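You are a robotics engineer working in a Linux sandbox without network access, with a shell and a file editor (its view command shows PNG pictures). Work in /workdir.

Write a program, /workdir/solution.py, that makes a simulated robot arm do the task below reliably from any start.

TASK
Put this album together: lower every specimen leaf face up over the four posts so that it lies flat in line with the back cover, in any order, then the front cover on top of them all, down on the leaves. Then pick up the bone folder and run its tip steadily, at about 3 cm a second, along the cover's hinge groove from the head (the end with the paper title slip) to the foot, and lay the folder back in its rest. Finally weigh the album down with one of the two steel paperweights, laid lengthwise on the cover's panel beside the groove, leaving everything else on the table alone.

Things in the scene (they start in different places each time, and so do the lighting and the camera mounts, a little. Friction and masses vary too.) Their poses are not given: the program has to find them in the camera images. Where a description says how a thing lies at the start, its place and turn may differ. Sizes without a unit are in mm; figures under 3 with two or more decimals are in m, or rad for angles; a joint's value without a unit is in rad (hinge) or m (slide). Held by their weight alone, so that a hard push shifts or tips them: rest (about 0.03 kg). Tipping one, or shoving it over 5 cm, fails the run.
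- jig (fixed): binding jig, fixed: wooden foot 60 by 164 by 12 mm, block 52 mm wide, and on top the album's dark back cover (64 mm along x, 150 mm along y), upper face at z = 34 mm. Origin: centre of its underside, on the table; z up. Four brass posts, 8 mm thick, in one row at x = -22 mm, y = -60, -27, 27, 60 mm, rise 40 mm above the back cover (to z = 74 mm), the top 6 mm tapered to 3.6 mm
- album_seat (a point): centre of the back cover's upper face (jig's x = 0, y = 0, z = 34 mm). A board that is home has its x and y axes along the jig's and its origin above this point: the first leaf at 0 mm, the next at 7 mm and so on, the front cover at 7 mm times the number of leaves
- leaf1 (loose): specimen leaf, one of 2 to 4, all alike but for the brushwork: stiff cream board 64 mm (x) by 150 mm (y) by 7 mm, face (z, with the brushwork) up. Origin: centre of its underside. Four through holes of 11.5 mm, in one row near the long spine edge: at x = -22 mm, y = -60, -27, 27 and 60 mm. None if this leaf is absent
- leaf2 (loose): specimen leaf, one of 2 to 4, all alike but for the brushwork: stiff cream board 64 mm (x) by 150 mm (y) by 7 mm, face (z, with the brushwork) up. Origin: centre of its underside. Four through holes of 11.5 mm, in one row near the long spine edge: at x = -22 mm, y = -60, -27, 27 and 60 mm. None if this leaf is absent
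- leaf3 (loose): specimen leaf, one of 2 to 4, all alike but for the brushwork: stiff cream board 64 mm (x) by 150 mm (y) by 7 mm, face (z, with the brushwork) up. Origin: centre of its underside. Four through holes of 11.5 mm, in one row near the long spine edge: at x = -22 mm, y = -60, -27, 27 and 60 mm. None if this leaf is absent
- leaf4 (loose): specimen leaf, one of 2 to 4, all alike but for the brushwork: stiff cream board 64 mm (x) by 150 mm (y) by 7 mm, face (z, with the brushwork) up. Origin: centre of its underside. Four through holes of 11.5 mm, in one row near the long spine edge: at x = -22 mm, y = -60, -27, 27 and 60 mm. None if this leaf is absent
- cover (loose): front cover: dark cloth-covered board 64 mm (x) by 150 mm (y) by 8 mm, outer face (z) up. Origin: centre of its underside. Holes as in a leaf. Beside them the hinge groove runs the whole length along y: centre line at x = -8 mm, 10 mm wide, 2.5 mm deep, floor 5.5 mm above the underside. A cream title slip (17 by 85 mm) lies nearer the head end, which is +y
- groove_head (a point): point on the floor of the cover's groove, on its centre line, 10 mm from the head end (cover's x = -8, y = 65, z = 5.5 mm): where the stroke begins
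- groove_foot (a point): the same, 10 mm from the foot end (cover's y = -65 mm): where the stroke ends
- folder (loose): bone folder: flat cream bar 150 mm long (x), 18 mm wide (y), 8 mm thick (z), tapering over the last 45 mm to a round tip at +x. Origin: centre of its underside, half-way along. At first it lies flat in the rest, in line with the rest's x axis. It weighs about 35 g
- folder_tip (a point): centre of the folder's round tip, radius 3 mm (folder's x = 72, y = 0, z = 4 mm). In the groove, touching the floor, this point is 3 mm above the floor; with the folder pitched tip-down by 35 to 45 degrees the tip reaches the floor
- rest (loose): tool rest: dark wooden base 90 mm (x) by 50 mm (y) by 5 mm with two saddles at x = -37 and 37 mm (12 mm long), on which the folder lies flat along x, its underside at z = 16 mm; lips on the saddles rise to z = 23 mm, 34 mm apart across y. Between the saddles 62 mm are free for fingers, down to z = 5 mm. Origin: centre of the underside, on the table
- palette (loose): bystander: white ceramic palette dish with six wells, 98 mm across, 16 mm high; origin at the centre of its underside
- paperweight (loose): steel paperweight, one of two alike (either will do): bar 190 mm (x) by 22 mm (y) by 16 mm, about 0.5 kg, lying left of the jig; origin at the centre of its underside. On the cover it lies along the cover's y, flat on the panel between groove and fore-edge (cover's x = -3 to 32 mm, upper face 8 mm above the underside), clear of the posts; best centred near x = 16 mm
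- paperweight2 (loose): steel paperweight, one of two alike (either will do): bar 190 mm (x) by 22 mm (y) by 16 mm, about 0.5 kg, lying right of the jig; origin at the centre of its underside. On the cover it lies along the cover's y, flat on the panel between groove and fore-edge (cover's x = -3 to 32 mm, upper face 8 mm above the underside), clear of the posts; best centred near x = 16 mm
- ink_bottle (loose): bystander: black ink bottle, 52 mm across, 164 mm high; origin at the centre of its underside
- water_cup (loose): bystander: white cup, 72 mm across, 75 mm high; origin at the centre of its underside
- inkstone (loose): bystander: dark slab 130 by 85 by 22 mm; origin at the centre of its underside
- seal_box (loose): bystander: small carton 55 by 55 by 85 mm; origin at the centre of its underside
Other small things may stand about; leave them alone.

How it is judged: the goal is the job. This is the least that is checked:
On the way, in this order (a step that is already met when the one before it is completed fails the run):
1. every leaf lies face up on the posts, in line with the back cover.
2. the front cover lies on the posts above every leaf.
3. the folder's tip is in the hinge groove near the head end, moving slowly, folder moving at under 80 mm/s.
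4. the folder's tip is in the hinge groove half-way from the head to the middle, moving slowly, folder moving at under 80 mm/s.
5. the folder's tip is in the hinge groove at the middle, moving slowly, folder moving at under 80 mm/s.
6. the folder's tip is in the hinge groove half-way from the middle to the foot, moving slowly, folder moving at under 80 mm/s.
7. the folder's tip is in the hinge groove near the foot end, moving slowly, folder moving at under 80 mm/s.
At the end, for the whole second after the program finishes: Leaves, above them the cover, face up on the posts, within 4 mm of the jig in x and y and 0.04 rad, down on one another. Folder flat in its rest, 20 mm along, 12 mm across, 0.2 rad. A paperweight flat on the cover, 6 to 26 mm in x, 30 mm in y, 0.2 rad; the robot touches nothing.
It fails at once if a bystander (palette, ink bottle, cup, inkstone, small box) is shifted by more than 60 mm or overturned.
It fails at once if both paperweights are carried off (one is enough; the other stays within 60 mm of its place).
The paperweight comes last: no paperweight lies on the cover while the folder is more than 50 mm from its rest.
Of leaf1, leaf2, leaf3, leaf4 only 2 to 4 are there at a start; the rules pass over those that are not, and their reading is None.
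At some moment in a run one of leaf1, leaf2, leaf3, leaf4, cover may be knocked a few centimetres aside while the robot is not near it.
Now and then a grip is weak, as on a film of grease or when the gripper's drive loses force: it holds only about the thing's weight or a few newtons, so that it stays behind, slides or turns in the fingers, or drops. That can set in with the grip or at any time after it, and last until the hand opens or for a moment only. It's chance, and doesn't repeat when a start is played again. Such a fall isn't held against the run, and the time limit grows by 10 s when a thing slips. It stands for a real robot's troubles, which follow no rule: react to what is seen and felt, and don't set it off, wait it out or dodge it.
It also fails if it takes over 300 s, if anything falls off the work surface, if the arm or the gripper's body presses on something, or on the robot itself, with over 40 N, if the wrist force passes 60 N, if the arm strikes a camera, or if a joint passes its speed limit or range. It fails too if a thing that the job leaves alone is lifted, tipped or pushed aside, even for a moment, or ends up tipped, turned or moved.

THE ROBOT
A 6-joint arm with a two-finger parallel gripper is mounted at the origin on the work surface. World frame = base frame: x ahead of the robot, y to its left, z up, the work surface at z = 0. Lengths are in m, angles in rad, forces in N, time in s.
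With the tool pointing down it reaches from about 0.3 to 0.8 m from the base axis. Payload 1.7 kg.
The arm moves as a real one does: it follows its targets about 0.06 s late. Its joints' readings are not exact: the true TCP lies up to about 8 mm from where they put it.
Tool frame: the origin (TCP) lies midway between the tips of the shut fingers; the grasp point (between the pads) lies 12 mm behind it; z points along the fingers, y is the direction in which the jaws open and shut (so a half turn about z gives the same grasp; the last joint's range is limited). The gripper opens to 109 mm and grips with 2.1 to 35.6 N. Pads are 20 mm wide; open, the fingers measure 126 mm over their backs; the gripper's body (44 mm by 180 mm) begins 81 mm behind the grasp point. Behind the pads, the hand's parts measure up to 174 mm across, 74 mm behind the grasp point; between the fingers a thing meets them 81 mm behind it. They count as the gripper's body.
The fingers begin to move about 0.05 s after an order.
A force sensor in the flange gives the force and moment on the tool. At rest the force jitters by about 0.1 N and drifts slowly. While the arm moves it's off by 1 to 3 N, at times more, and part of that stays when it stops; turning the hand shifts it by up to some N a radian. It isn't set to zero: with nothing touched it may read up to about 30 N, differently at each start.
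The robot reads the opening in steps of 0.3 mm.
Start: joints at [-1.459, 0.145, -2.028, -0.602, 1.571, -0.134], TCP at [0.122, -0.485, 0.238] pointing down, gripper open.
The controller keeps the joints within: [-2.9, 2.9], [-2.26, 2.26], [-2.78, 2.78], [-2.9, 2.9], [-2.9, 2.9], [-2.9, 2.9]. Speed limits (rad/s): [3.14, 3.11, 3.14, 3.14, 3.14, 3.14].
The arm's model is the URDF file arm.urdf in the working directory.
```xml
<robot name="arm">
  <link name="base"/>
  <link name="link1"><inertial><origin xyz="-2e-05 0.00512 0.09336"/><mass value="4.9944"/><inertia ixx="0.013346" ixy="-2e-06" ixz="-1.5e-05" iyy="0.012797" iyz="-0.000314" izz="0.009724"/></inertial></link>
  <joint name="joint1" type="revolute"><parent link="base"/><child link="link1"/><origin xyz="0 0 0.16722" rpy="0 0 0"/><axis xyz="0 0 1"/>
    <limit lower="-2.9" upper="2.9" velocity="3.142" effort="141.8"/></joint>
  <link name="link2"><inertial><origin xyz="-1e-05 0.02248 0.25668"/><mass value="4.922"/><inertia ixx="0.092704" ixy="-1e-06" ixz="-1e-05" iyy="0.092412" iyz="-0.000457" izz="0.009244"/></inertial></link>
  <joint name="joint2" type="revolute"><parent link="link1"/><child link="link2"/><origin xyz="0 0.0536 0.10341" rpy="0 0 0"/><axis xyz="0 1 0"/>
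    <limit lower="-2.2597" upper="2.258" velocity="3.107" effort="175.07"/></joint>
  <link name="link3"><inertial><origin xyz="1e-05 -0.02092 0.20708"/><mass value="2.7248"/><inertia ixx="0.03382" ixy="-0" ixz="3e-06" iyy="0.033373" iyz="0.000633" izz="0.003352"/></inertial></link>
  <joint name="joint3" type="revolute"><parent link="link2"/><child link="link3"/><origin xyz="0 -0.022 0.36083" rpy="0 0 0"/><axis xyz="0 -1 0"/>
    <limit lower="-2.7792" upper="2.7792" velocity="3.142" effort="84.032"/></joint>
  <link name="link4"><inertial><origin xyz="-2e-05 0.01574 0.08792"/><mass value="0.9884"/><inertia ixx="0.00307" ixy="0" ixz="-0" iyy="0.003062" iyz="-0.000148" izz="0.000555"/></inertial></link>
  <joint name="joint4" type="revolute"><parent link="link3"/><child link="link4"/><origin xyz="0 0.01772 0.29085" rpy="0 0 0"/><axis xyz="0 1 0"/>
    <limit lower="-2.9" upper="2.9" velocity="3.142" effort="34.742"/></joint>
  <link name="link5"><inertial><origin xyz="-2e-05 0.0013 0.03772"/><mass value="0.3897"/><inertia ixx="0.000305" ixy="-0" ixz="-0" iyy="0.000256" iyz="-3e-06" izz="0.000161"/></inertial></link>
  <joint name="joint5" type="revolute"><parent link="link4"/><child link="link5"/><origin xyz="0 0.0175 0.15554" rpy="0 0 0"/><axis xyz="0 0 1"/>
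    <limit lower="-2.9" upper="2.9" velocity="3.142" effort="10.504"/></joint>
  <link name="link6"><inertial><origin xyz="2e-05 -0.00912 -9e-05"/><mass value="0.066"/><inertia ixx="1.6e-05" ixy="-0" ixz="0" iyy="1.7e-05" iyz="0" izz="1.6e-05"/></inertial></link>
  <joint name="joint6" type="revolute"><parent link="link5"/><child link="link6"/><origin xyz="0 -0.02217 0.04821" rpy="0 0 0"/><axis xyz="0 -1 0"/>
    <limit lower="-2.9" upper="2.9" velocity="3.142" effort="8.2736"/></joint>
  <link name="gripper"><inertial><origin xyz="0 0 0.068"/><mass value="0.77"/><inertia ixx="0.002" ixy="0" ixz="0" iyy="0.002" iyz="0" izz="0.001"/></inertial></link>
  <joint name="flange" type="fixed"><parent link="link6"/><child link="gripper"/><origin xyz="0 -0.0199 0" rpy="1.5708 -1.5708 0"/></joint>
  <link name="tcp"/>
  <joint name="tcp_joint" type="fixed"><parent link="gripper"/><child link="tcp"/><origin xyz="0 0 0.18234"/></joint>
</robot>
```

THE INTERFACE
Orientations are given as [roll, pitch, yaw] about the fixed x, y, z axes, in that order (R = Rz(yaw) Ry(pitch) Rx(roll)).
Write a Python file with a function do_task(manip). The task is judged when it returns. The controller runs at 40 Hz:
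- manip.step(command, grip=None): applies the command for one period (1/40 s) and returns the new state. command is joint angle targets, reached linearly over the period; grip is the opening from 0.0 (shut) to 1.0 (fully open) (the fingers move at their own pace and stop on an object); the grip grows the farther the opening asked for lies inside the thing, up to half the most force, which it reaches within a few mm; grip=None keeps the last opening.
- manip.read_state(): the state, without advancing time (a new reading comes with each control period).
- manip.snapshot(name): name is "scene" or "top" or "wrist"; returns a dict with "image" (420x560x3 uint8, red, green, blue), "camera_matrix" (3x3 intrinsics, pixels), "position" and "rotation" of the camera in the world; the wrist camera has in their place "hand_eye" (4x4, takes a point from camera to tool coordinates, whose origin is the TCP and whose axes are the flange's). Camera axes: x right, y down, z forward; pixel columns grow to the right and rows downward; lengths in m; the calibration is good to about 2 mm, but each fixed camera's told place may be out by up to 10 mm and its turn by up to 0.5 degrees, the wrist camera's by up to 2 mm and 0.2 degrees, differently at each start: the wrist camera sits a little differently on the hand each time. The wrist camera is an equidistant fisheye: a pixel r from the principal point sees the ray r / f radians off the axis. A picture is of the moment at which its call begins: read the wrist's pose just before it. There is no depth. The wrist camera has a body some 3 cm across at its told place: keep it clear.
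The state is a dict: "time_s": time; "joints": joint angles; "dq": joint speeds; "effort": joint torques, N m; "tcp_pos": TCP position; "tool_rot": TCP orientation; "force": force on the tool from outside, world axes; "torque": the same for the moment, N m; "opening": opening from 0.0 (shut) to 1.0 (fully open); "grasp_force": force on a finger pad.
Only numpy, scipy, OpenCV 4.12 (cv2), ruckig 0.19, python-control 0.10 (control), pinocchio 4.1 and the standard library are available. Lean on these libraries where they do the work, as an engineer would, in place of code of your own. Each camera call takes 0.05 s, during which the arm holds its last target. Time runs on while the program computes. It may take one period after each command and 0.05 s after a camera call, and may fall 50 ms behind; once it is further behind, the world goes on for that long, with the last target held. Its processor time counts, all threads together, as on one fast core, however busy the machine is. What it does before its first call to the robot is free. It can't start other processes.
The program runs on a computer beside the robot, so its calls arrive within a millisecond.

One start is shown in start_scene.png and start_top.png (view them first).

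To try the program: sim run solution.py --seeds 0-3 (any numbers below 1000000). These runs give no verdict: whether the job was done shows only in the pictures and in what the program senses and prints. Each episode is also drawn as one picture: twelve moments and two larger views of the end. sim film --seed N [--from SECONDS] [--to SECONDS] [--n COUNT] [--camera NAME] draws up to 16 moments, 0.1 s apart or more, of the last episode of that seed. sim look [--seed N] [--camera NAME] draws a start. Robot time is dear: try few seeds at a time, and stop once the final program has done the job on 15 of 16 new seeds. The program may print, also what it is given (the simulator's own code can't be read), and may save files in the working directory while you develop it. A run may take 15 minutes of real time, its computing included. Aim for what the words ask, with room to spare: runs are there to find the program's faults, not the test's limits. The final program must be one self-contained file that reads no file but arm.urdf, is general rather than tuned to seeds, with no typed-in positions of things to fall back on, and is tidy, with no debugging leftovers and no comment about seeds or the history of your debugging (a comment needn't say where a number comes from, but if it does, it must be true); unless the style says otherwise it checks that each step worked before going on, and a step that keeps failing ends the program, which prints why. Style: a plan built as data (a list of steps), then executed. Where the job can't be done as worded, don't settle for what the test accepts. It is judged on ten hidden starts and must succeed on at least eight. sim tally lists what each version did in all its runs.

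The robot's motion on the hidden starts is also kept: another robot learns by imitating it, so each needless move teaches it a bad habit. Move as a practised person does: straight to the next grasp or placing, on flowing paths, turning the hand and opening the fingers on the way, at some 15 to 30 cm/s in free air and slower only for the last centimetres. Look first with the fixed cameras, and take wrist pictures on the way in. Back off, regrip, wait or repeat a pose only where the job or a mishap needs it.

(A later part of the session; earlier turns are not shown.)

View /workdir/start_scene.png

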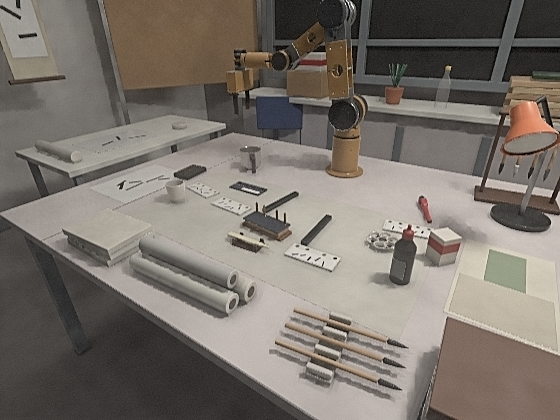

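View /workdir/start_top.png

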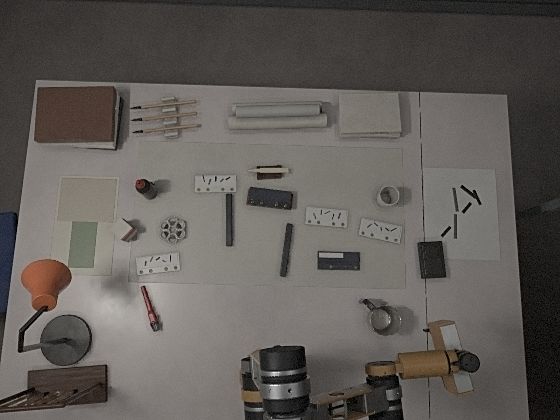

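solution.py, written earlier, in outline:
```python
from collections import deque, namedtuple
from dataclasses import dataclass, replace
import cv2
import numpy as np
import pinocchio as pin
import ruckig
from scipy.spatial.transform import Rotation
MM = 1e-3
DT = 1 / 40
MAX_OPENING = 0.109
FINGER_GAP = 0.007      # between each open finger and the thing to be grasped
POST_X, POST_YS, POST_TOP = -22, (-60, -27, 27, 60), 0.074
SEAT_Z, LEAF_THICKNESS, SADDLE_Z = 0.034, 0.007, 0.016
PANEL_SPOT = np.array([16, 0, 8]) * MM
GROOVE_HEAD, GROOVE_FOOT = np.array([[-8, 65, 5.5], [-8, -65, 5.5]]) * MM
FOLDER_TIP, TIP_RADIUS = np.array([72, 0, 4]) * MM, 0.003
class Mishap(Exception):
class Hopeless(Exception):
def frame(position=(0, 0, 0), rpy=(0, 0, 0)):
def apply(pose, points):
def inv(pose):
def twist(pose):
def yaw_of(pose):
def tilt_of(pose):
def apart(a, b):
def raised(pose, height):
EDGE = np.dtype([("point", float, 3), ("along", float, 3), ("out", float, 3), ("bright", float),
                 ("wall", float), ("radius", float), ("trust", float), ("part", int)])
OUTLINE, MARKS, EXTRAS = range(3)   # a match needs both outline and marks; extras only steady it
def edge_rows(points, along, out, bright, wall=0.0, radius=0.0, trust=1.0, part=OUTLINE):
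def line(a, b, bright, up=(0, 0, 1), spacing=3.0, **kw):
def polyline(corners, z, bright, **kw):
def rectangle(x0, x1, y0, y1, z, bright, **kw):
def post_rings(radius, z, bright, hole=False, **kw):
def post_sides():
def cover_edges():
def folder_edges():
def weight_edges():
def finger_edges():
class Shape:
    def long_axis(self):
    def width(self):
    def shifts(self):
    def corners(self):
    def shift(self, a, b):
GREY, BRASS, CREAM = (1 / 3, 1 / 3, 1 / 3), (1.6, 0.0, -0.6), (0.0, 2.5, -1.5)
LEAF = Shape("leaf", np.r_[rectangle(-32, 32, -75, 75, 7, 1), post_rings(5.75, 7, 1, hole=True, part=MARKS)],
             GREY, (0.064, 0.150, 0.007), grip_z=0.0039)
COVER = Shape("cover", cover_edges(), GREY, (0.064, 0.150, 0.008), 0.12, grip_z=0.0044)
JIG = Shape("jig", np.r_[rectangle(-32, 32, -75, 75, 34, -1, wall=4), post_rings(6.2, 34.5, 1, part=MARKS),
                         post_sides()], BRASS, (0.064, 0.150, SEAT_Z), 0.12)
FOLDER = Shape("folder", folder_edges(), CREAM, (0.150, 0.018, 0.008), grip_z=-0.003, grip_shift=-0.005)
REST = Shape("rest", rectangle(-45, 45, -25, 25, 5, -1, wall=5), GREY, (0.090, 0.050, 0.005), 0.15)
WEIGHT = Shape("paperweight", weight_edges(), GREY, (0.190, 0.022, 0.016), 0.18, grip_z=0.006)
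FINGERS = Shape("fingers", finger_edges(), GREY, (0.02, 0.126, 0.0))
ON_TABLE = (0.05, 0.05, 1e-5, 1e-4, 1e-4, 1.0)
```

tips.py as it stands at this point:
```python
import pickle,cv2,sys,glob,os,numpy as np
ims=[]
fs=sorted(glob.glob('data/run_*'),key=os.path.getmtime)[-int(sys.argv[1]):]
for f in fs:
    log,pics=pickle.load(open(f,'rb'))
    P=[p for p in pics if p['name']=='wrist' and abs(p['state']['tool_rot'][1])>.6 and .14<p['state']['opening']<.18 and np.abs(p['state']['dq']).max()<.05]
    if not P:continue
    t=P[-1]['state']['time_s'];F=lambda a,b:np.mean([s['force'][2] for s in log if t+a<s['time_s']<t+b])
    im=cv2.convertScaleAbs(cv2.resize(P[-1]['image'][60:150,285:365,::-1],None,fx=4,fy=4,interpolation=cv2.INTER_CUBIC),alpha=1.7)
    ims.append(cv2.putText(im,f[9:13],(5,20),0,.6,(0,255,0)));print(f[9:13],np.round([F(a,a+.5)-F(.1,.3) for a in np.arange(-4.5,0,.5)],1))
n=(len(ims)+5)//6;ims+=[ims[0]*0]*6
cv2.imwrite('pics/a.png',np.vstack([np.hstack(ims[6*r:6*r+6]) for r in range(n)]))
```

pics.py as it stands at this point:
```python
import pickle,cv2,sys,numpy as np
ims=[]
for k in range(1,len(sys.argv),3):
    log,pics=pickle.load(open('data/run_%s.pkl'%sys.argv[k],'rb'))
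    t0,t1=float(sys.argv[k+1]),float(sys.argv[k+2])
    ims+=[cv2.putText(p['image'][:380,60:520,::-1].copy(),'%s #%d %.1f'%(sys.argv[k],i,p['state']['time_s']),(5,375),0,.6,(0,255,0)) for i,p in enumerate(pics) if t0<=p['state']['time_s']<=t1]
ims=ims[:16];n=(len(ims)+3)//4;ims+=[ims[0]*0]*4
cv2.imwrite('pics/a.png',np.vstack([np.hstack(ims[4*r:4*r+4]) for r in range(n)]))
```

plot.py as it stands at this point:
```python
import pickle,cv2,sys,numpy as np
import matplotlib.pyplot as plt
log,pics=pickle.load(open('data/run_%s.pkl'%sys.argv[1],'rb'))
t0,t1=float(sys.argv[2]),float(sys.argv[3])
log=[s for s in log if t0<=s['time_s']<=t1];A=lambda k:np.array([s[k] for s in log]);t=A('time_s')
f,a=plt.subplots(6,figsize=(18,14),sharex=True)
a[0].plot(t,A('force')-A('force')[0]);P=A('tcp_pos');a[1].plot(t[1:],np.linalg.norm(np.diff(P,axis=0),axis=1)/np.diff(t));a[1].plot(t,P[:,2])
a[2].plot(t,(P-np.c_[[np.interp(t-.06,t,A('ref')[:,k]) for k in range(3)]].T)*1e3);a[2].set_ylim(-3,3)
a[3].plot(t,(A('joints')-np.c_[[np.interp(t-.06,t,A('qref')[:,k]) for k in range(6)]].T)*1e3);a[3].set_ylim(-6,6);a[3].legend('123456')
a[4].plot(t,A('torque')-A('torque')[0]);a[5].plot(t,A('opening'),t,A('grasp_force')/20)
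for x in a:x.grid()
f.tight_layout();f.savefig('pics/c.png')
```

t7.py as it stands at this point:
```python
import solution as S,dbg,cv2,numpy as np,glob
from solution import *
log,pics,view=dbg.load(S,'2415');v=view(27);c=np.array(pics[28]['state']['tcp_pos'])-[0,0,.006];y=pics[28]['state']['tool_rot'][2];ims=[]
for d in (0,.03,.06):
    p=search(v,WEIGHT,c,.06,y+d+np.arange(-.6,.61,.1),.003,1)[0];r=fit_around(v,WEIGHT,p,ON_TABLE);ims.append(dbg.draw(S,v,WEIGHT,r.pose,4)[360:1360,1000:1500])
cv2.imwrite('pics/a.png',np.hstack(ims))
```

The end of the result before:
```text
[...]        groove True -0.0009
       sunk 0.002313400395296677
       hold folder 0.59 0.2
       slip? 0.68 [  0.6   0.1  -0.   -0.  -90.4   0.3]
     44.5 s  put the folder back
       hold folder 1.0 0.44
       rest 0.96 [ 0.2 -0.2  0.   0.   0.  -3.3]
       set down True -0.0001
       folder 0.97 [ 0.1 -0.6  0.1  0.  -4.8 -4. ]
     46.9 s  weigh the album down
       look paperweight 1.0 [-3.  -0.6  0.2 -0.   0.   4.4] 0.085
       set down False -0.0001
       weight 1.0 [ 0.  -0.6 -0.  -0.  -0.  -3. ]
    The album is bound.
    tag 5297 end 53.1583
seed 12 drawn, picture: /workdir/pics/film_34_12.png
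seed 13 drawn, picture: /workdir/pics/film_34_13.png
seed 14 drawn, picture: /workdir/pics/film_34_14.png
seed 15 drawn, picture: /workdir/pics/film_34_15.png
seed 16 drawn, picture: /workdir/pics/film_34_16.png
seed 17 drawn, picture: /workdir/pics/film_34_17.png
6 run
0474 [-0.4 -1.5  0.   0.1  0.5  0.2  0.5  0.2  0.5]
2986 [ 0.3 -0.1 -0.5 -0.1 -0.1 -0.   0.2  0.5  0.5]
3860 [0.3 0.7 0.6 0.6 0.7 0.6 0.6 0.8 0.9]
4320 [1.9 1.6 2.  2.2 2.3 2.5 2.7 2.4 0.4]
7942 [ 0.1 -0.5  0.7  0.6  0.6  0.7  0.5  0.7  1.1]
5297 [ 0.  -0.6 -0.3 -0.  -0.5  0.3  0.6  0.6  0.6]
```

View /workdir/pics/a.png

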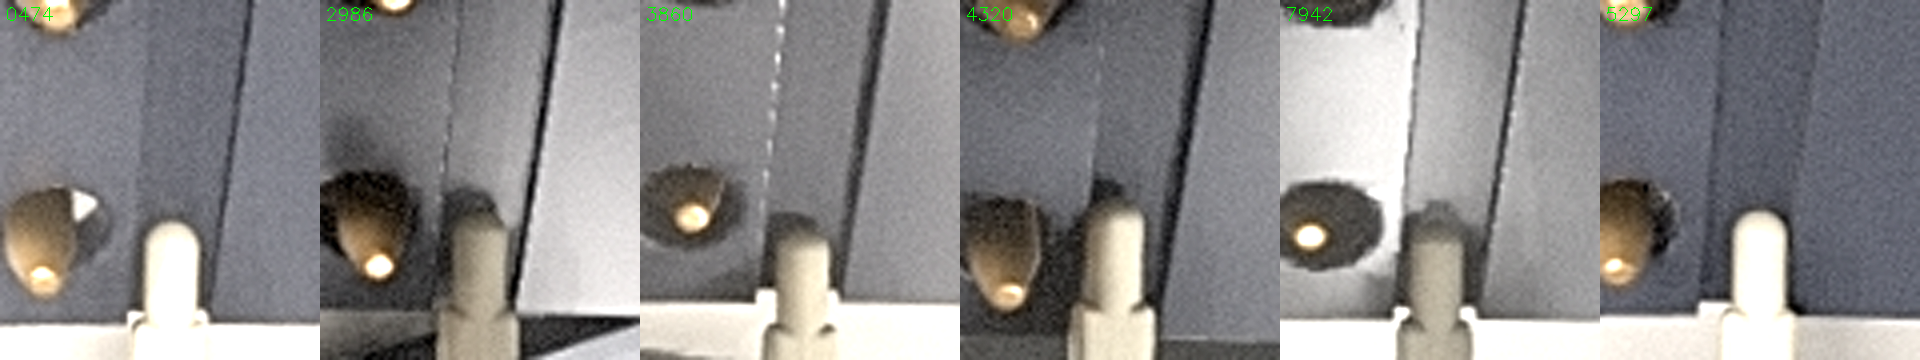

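```bash
cd /workdir; cat > t10.py <<'E'
import pickle,numpy as np,solution as S,matplotlib.pyplot as plt,glob
np.set_printoptions(precision=1,suppress=True)
for f in sorted(glob.glob('data/run_*')):
    log,pics=pickle.load(open(f,'rb'));w=pics[0]
    r=S.fit(S.View(w,w['hand_eye'],True),S.FINGERS,np.eye(4),(.003,.003,.003,1e-4,1e-4,.002),(7,5,3,2,2));print(f,S.twist(r.pose)*1e3,round(r.support,2))
f,a=plt.subplots(6,2,figsize=(19,14))
for k,(tag,t0,t1) in enumerate([('5297',30,33),('5297',37,45),('4320',30.5,38),('2986',29,36),('0474',29.3,36),('3860',36.8,43.5)]):
    log,pics=pickle.load(open('data/run_%s.pkl'%tag,'rb'));L=[s for s in log if t0<s['time_s']<t1 and abs(s['tool_rot'][1])>.68];A=lambda k:np.array([s[k] for s in L]);t=A('time_s')
    My=[s['torque']@S.frame(rpy=s['tool_rot'])[:3,1] for s in L]
    a[k,0].plot(t,(np.array(My)-np.median(My[8:18]))*10,t,A('force')[:,2]-np.median(A('force')[8:18,2]),t,np.clip((A('tcp_pos')[:,2]-A('tcp_pos')[:,2].min())*1e3/2,0,5));a[k,0].grid()
for k,(tag,t0,t1) in enumerate([('4320',3,5),('4320',10,12),('4320',23.5,25.5),('7942',16,18.3),('7942',10.3,12.3),('5297',10,12.5)]):
    log,pics=pickle.load(open('data/run_%s.pkl'%tag,'rb'));L=[s for s in log if t0<s['time_s']<t1];A=lambda k:np.array([s[k] for s in L]);t=A('time_s');z0=A('ref')[:,2].min()
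    a[k,1].plot(t,(A('ref')[:,2]-z0)*1e3,'.-',t,(A('tcp_pos')[:,2]-z0)*1e3,'.-',t,A('force')[:,2]-A('force')[0,2]);a[k,1].set_ylim(-4,25);a[k,1].grid()
f.tight_layout();f.savefig('pics/c.png')
E
python3 t10.py; grep -A22 "seed 15" out.txt | head -30
```

View /workdir/pics/c.png

```text
data/run_0474.pkl [ 0.6  0.4 -0.7 -0.   0.   0.7] 0.99
data/run_1694.pkl [ 0.6 -0.1 -1.2 -0.  -0.   0.4] 0.98
data/run_1944.pkl [-0.4 -0.1 -0.7  0.  -0.  -0.6] 1.0
data/run_2415.pkl [ 0.8 -0.6 -0.9 -0.  -0.   0.3] 1.0
data/run_2986.pkl [ 1.2 -0.8 -1.  -0.  -0.   0.4] 0.86
data/run_3860.pkl [-0.1 -0.2 -0.4 -0.   0.   0.2] 1.0
data/run_4320.pkl [ 1.  -2.5 -1.2 -0.  -0.   0.6] 0.99
data/run_5297.pkl [ 1.8 -1.2 -1.2 -0.  -0.   0.9] 1.0
data/run_5319.pkl [ 0.6 -1.1 -0.6  0.  -0.  -0.4] 1.0
data/run_6176.pkl [ 1.2 -0.7  1.2  0.  -0.  -0.5] 1.0
data/run_6772.pkl [-0.9 -0.5  0.2 -0.  -0.   0.8] 1.0
data/run_6827.pkl [ 0.2 -1.6 -0.4 -0.  -0.   1. ] 0.99
data/run_7165.pkl [ 0.6  0.3  0.1 -0.   0.   0.6] 1.0
data/run_7413.pkl [-0.  -2.  -0.5  0.  -0.  -0.1] 1.0
data/run_7715.pkl [ 2.  -0.3  0.8 -0.  -0.   0.6] 1.0
data/run_7942.pkl [-0.4 -1.  -1.1 -0.  -0.   0.8] 1.0
data/run_9282.pkl [-0.5 -2.   0.9  0.   0.  -0.2] 1.0
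seed 15: ran (47.58 s, 0.78 s of it while the program computed)
  peaks (forces smoothed over 0.04 s; joint_speed as a share of its limit): {'wrist_N': 27.38, 'joint_speed': 0.4}
  printed:
      0.1 s  stack leaf 1
       look leaf 0.92 [-1.  -1.5 -9.1 -1.8  1.1  7.1] 0.081
       look2 0.64 [-0.2 -0.7  2.1 -0.2  0.1 -4.5]
       touched -0.0015406283038184188
       inhand 0.7 [ 0.1  0.3  0.5  0.3 -0.  -3.5] 0.0636 17.8
       hold leaf 0.99 0.52
       jig 0.74 [-1.1 -0.9  4.1 -0.8 -0.   1.1]
       seat False [-0.6 -0.1  0.2  0.   1.1 -0.2]
       placed 0.99 [-0.5 -0.  -0.2 -7.3 -0.4 -0.9]
      8.2 s  stack leaf 2
       look leaf 0.87 [-3.7 -3.7 -0.1  0.1  0.   3.2] 0.081
       look2 0.57 [ 0.1 -1.1  1.9  0.   0.  -2.7]
       touched -0.00037568325322995255
       inhand 0.5 [ 0.2  0.3  1.1  0.2  0.  -1.9] 0.0636 17.8
       hold leaf 1.0 0.59
       seat False [-0.1 -0.   0.3 -0.2  0.3  0. ]
       placed 1.0 [-0.  -0.  -0.6  4.3 -4.7  0.2]
     14.8 s  stack leaf 3
       look leaf 0.89 [-2.6 -2.9 -1.2 -0.1  0.5  6.4] 0.082
       look2 0.51 [-0.1 -0.9  1.4  0.2  0.  -3.2]
--
seed 15 drawn, picture: /workdir/pics/film_34_15.png
seed 16 drawn, picture: /workdir/pics/film_34_16.png
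seed 17 drawn, picture: /workdir/pics/film_34_17.png
6 run
```

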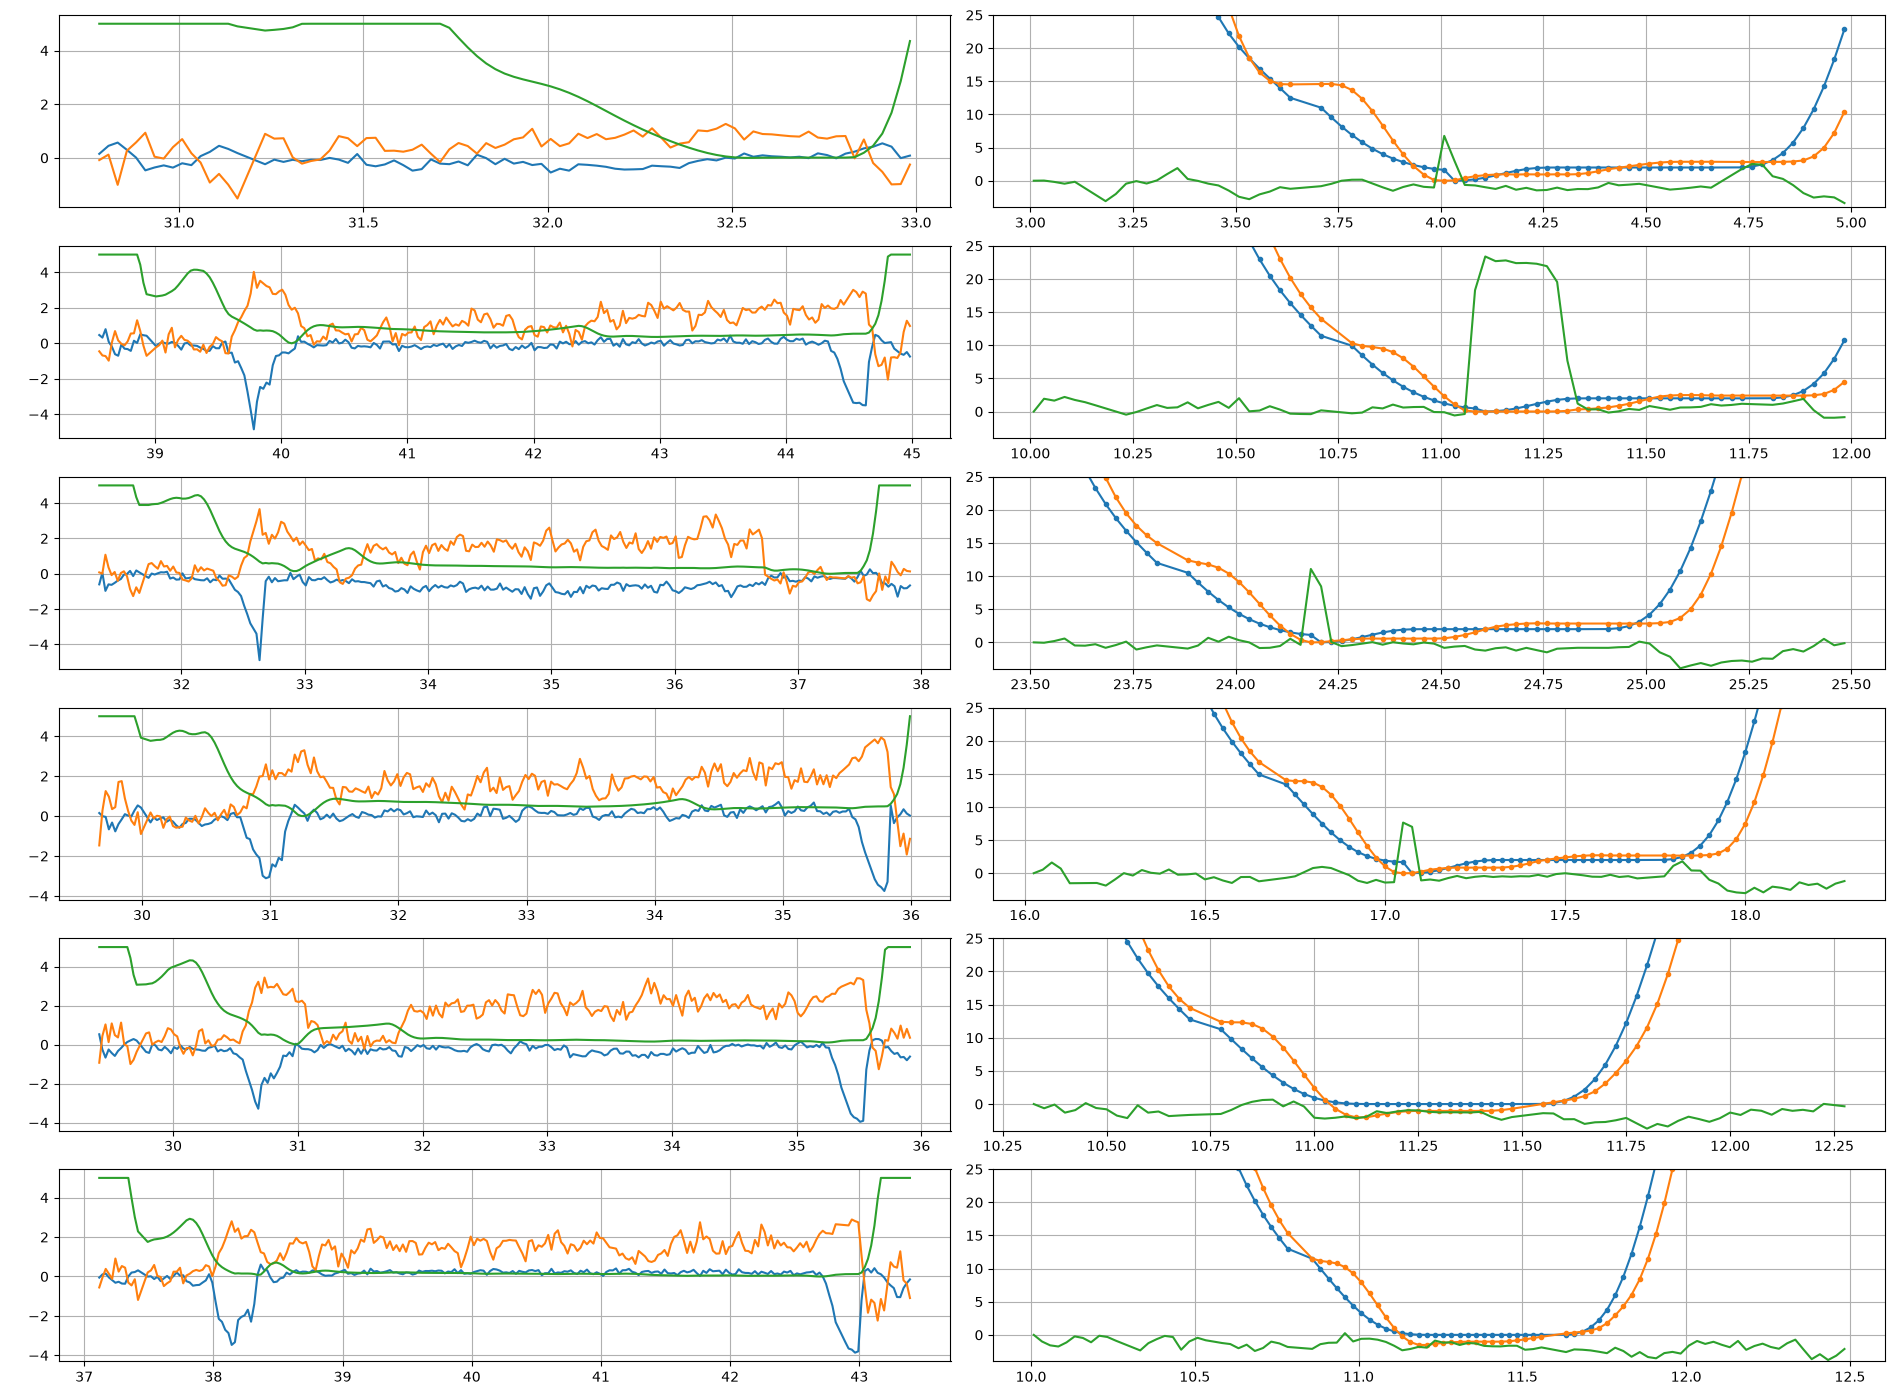

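```bash
cd /workdir; cat > t11.py <<'E'
import solution as S,dbg,cv2,numpy as np
from solution import *
np.set_printoptions(precision=1,suppress=True,linewidth=200)
log,pics,view=dbg.load(S,'4320');ims=[]
T=view(4).tool@frame((0,0,.005),(np.pi,0,np.pi/2));T=frame(T[:3,3],(0,0,yaw_of(T)))
for i in (2,3,4):
    v=view(i);r=fit_around(v,LEAF,T,LYING);print(pics[i]['state']['dq'].round(2),r.pose[:3,3]*1e3,r.support,[fit(v,replace(LEAF,edges=LEAF.edges[LEAF.edges['part']==k]),r.pose,LYING,(3,2,2)).pose[2,3].round(4) for k in (0,1)])
    ims.append(dbg.draw(S,v,LEAF,r.pose,4)[400:1480,900:1560])
cv2.imwrite('pics/a.png',np.hstack(ims))
E
python3 t11.py
```

View /workdir/pics/a.png

```text
[ 0.1  0.5  0.1 -0.4  0.  -0.4] [ 519.  -359.9   -8.6] 0.9507042253521126 [np.float64(-0.0094), np.float64(-0.008)]
[-0.   0.1  0.1 -0.2 -0.  -0. ] [ 519.  -361.1   -6.4] 0.8125 [np.float64(-0.0066), np.float64(-0.005)]
[-0. -0.  0.  0.  0. -0.] [ 519.7 -360.2   -6.3] 0.7464788732394366 [np.float64(-0.0063), np.float64(-0.0061)]
```

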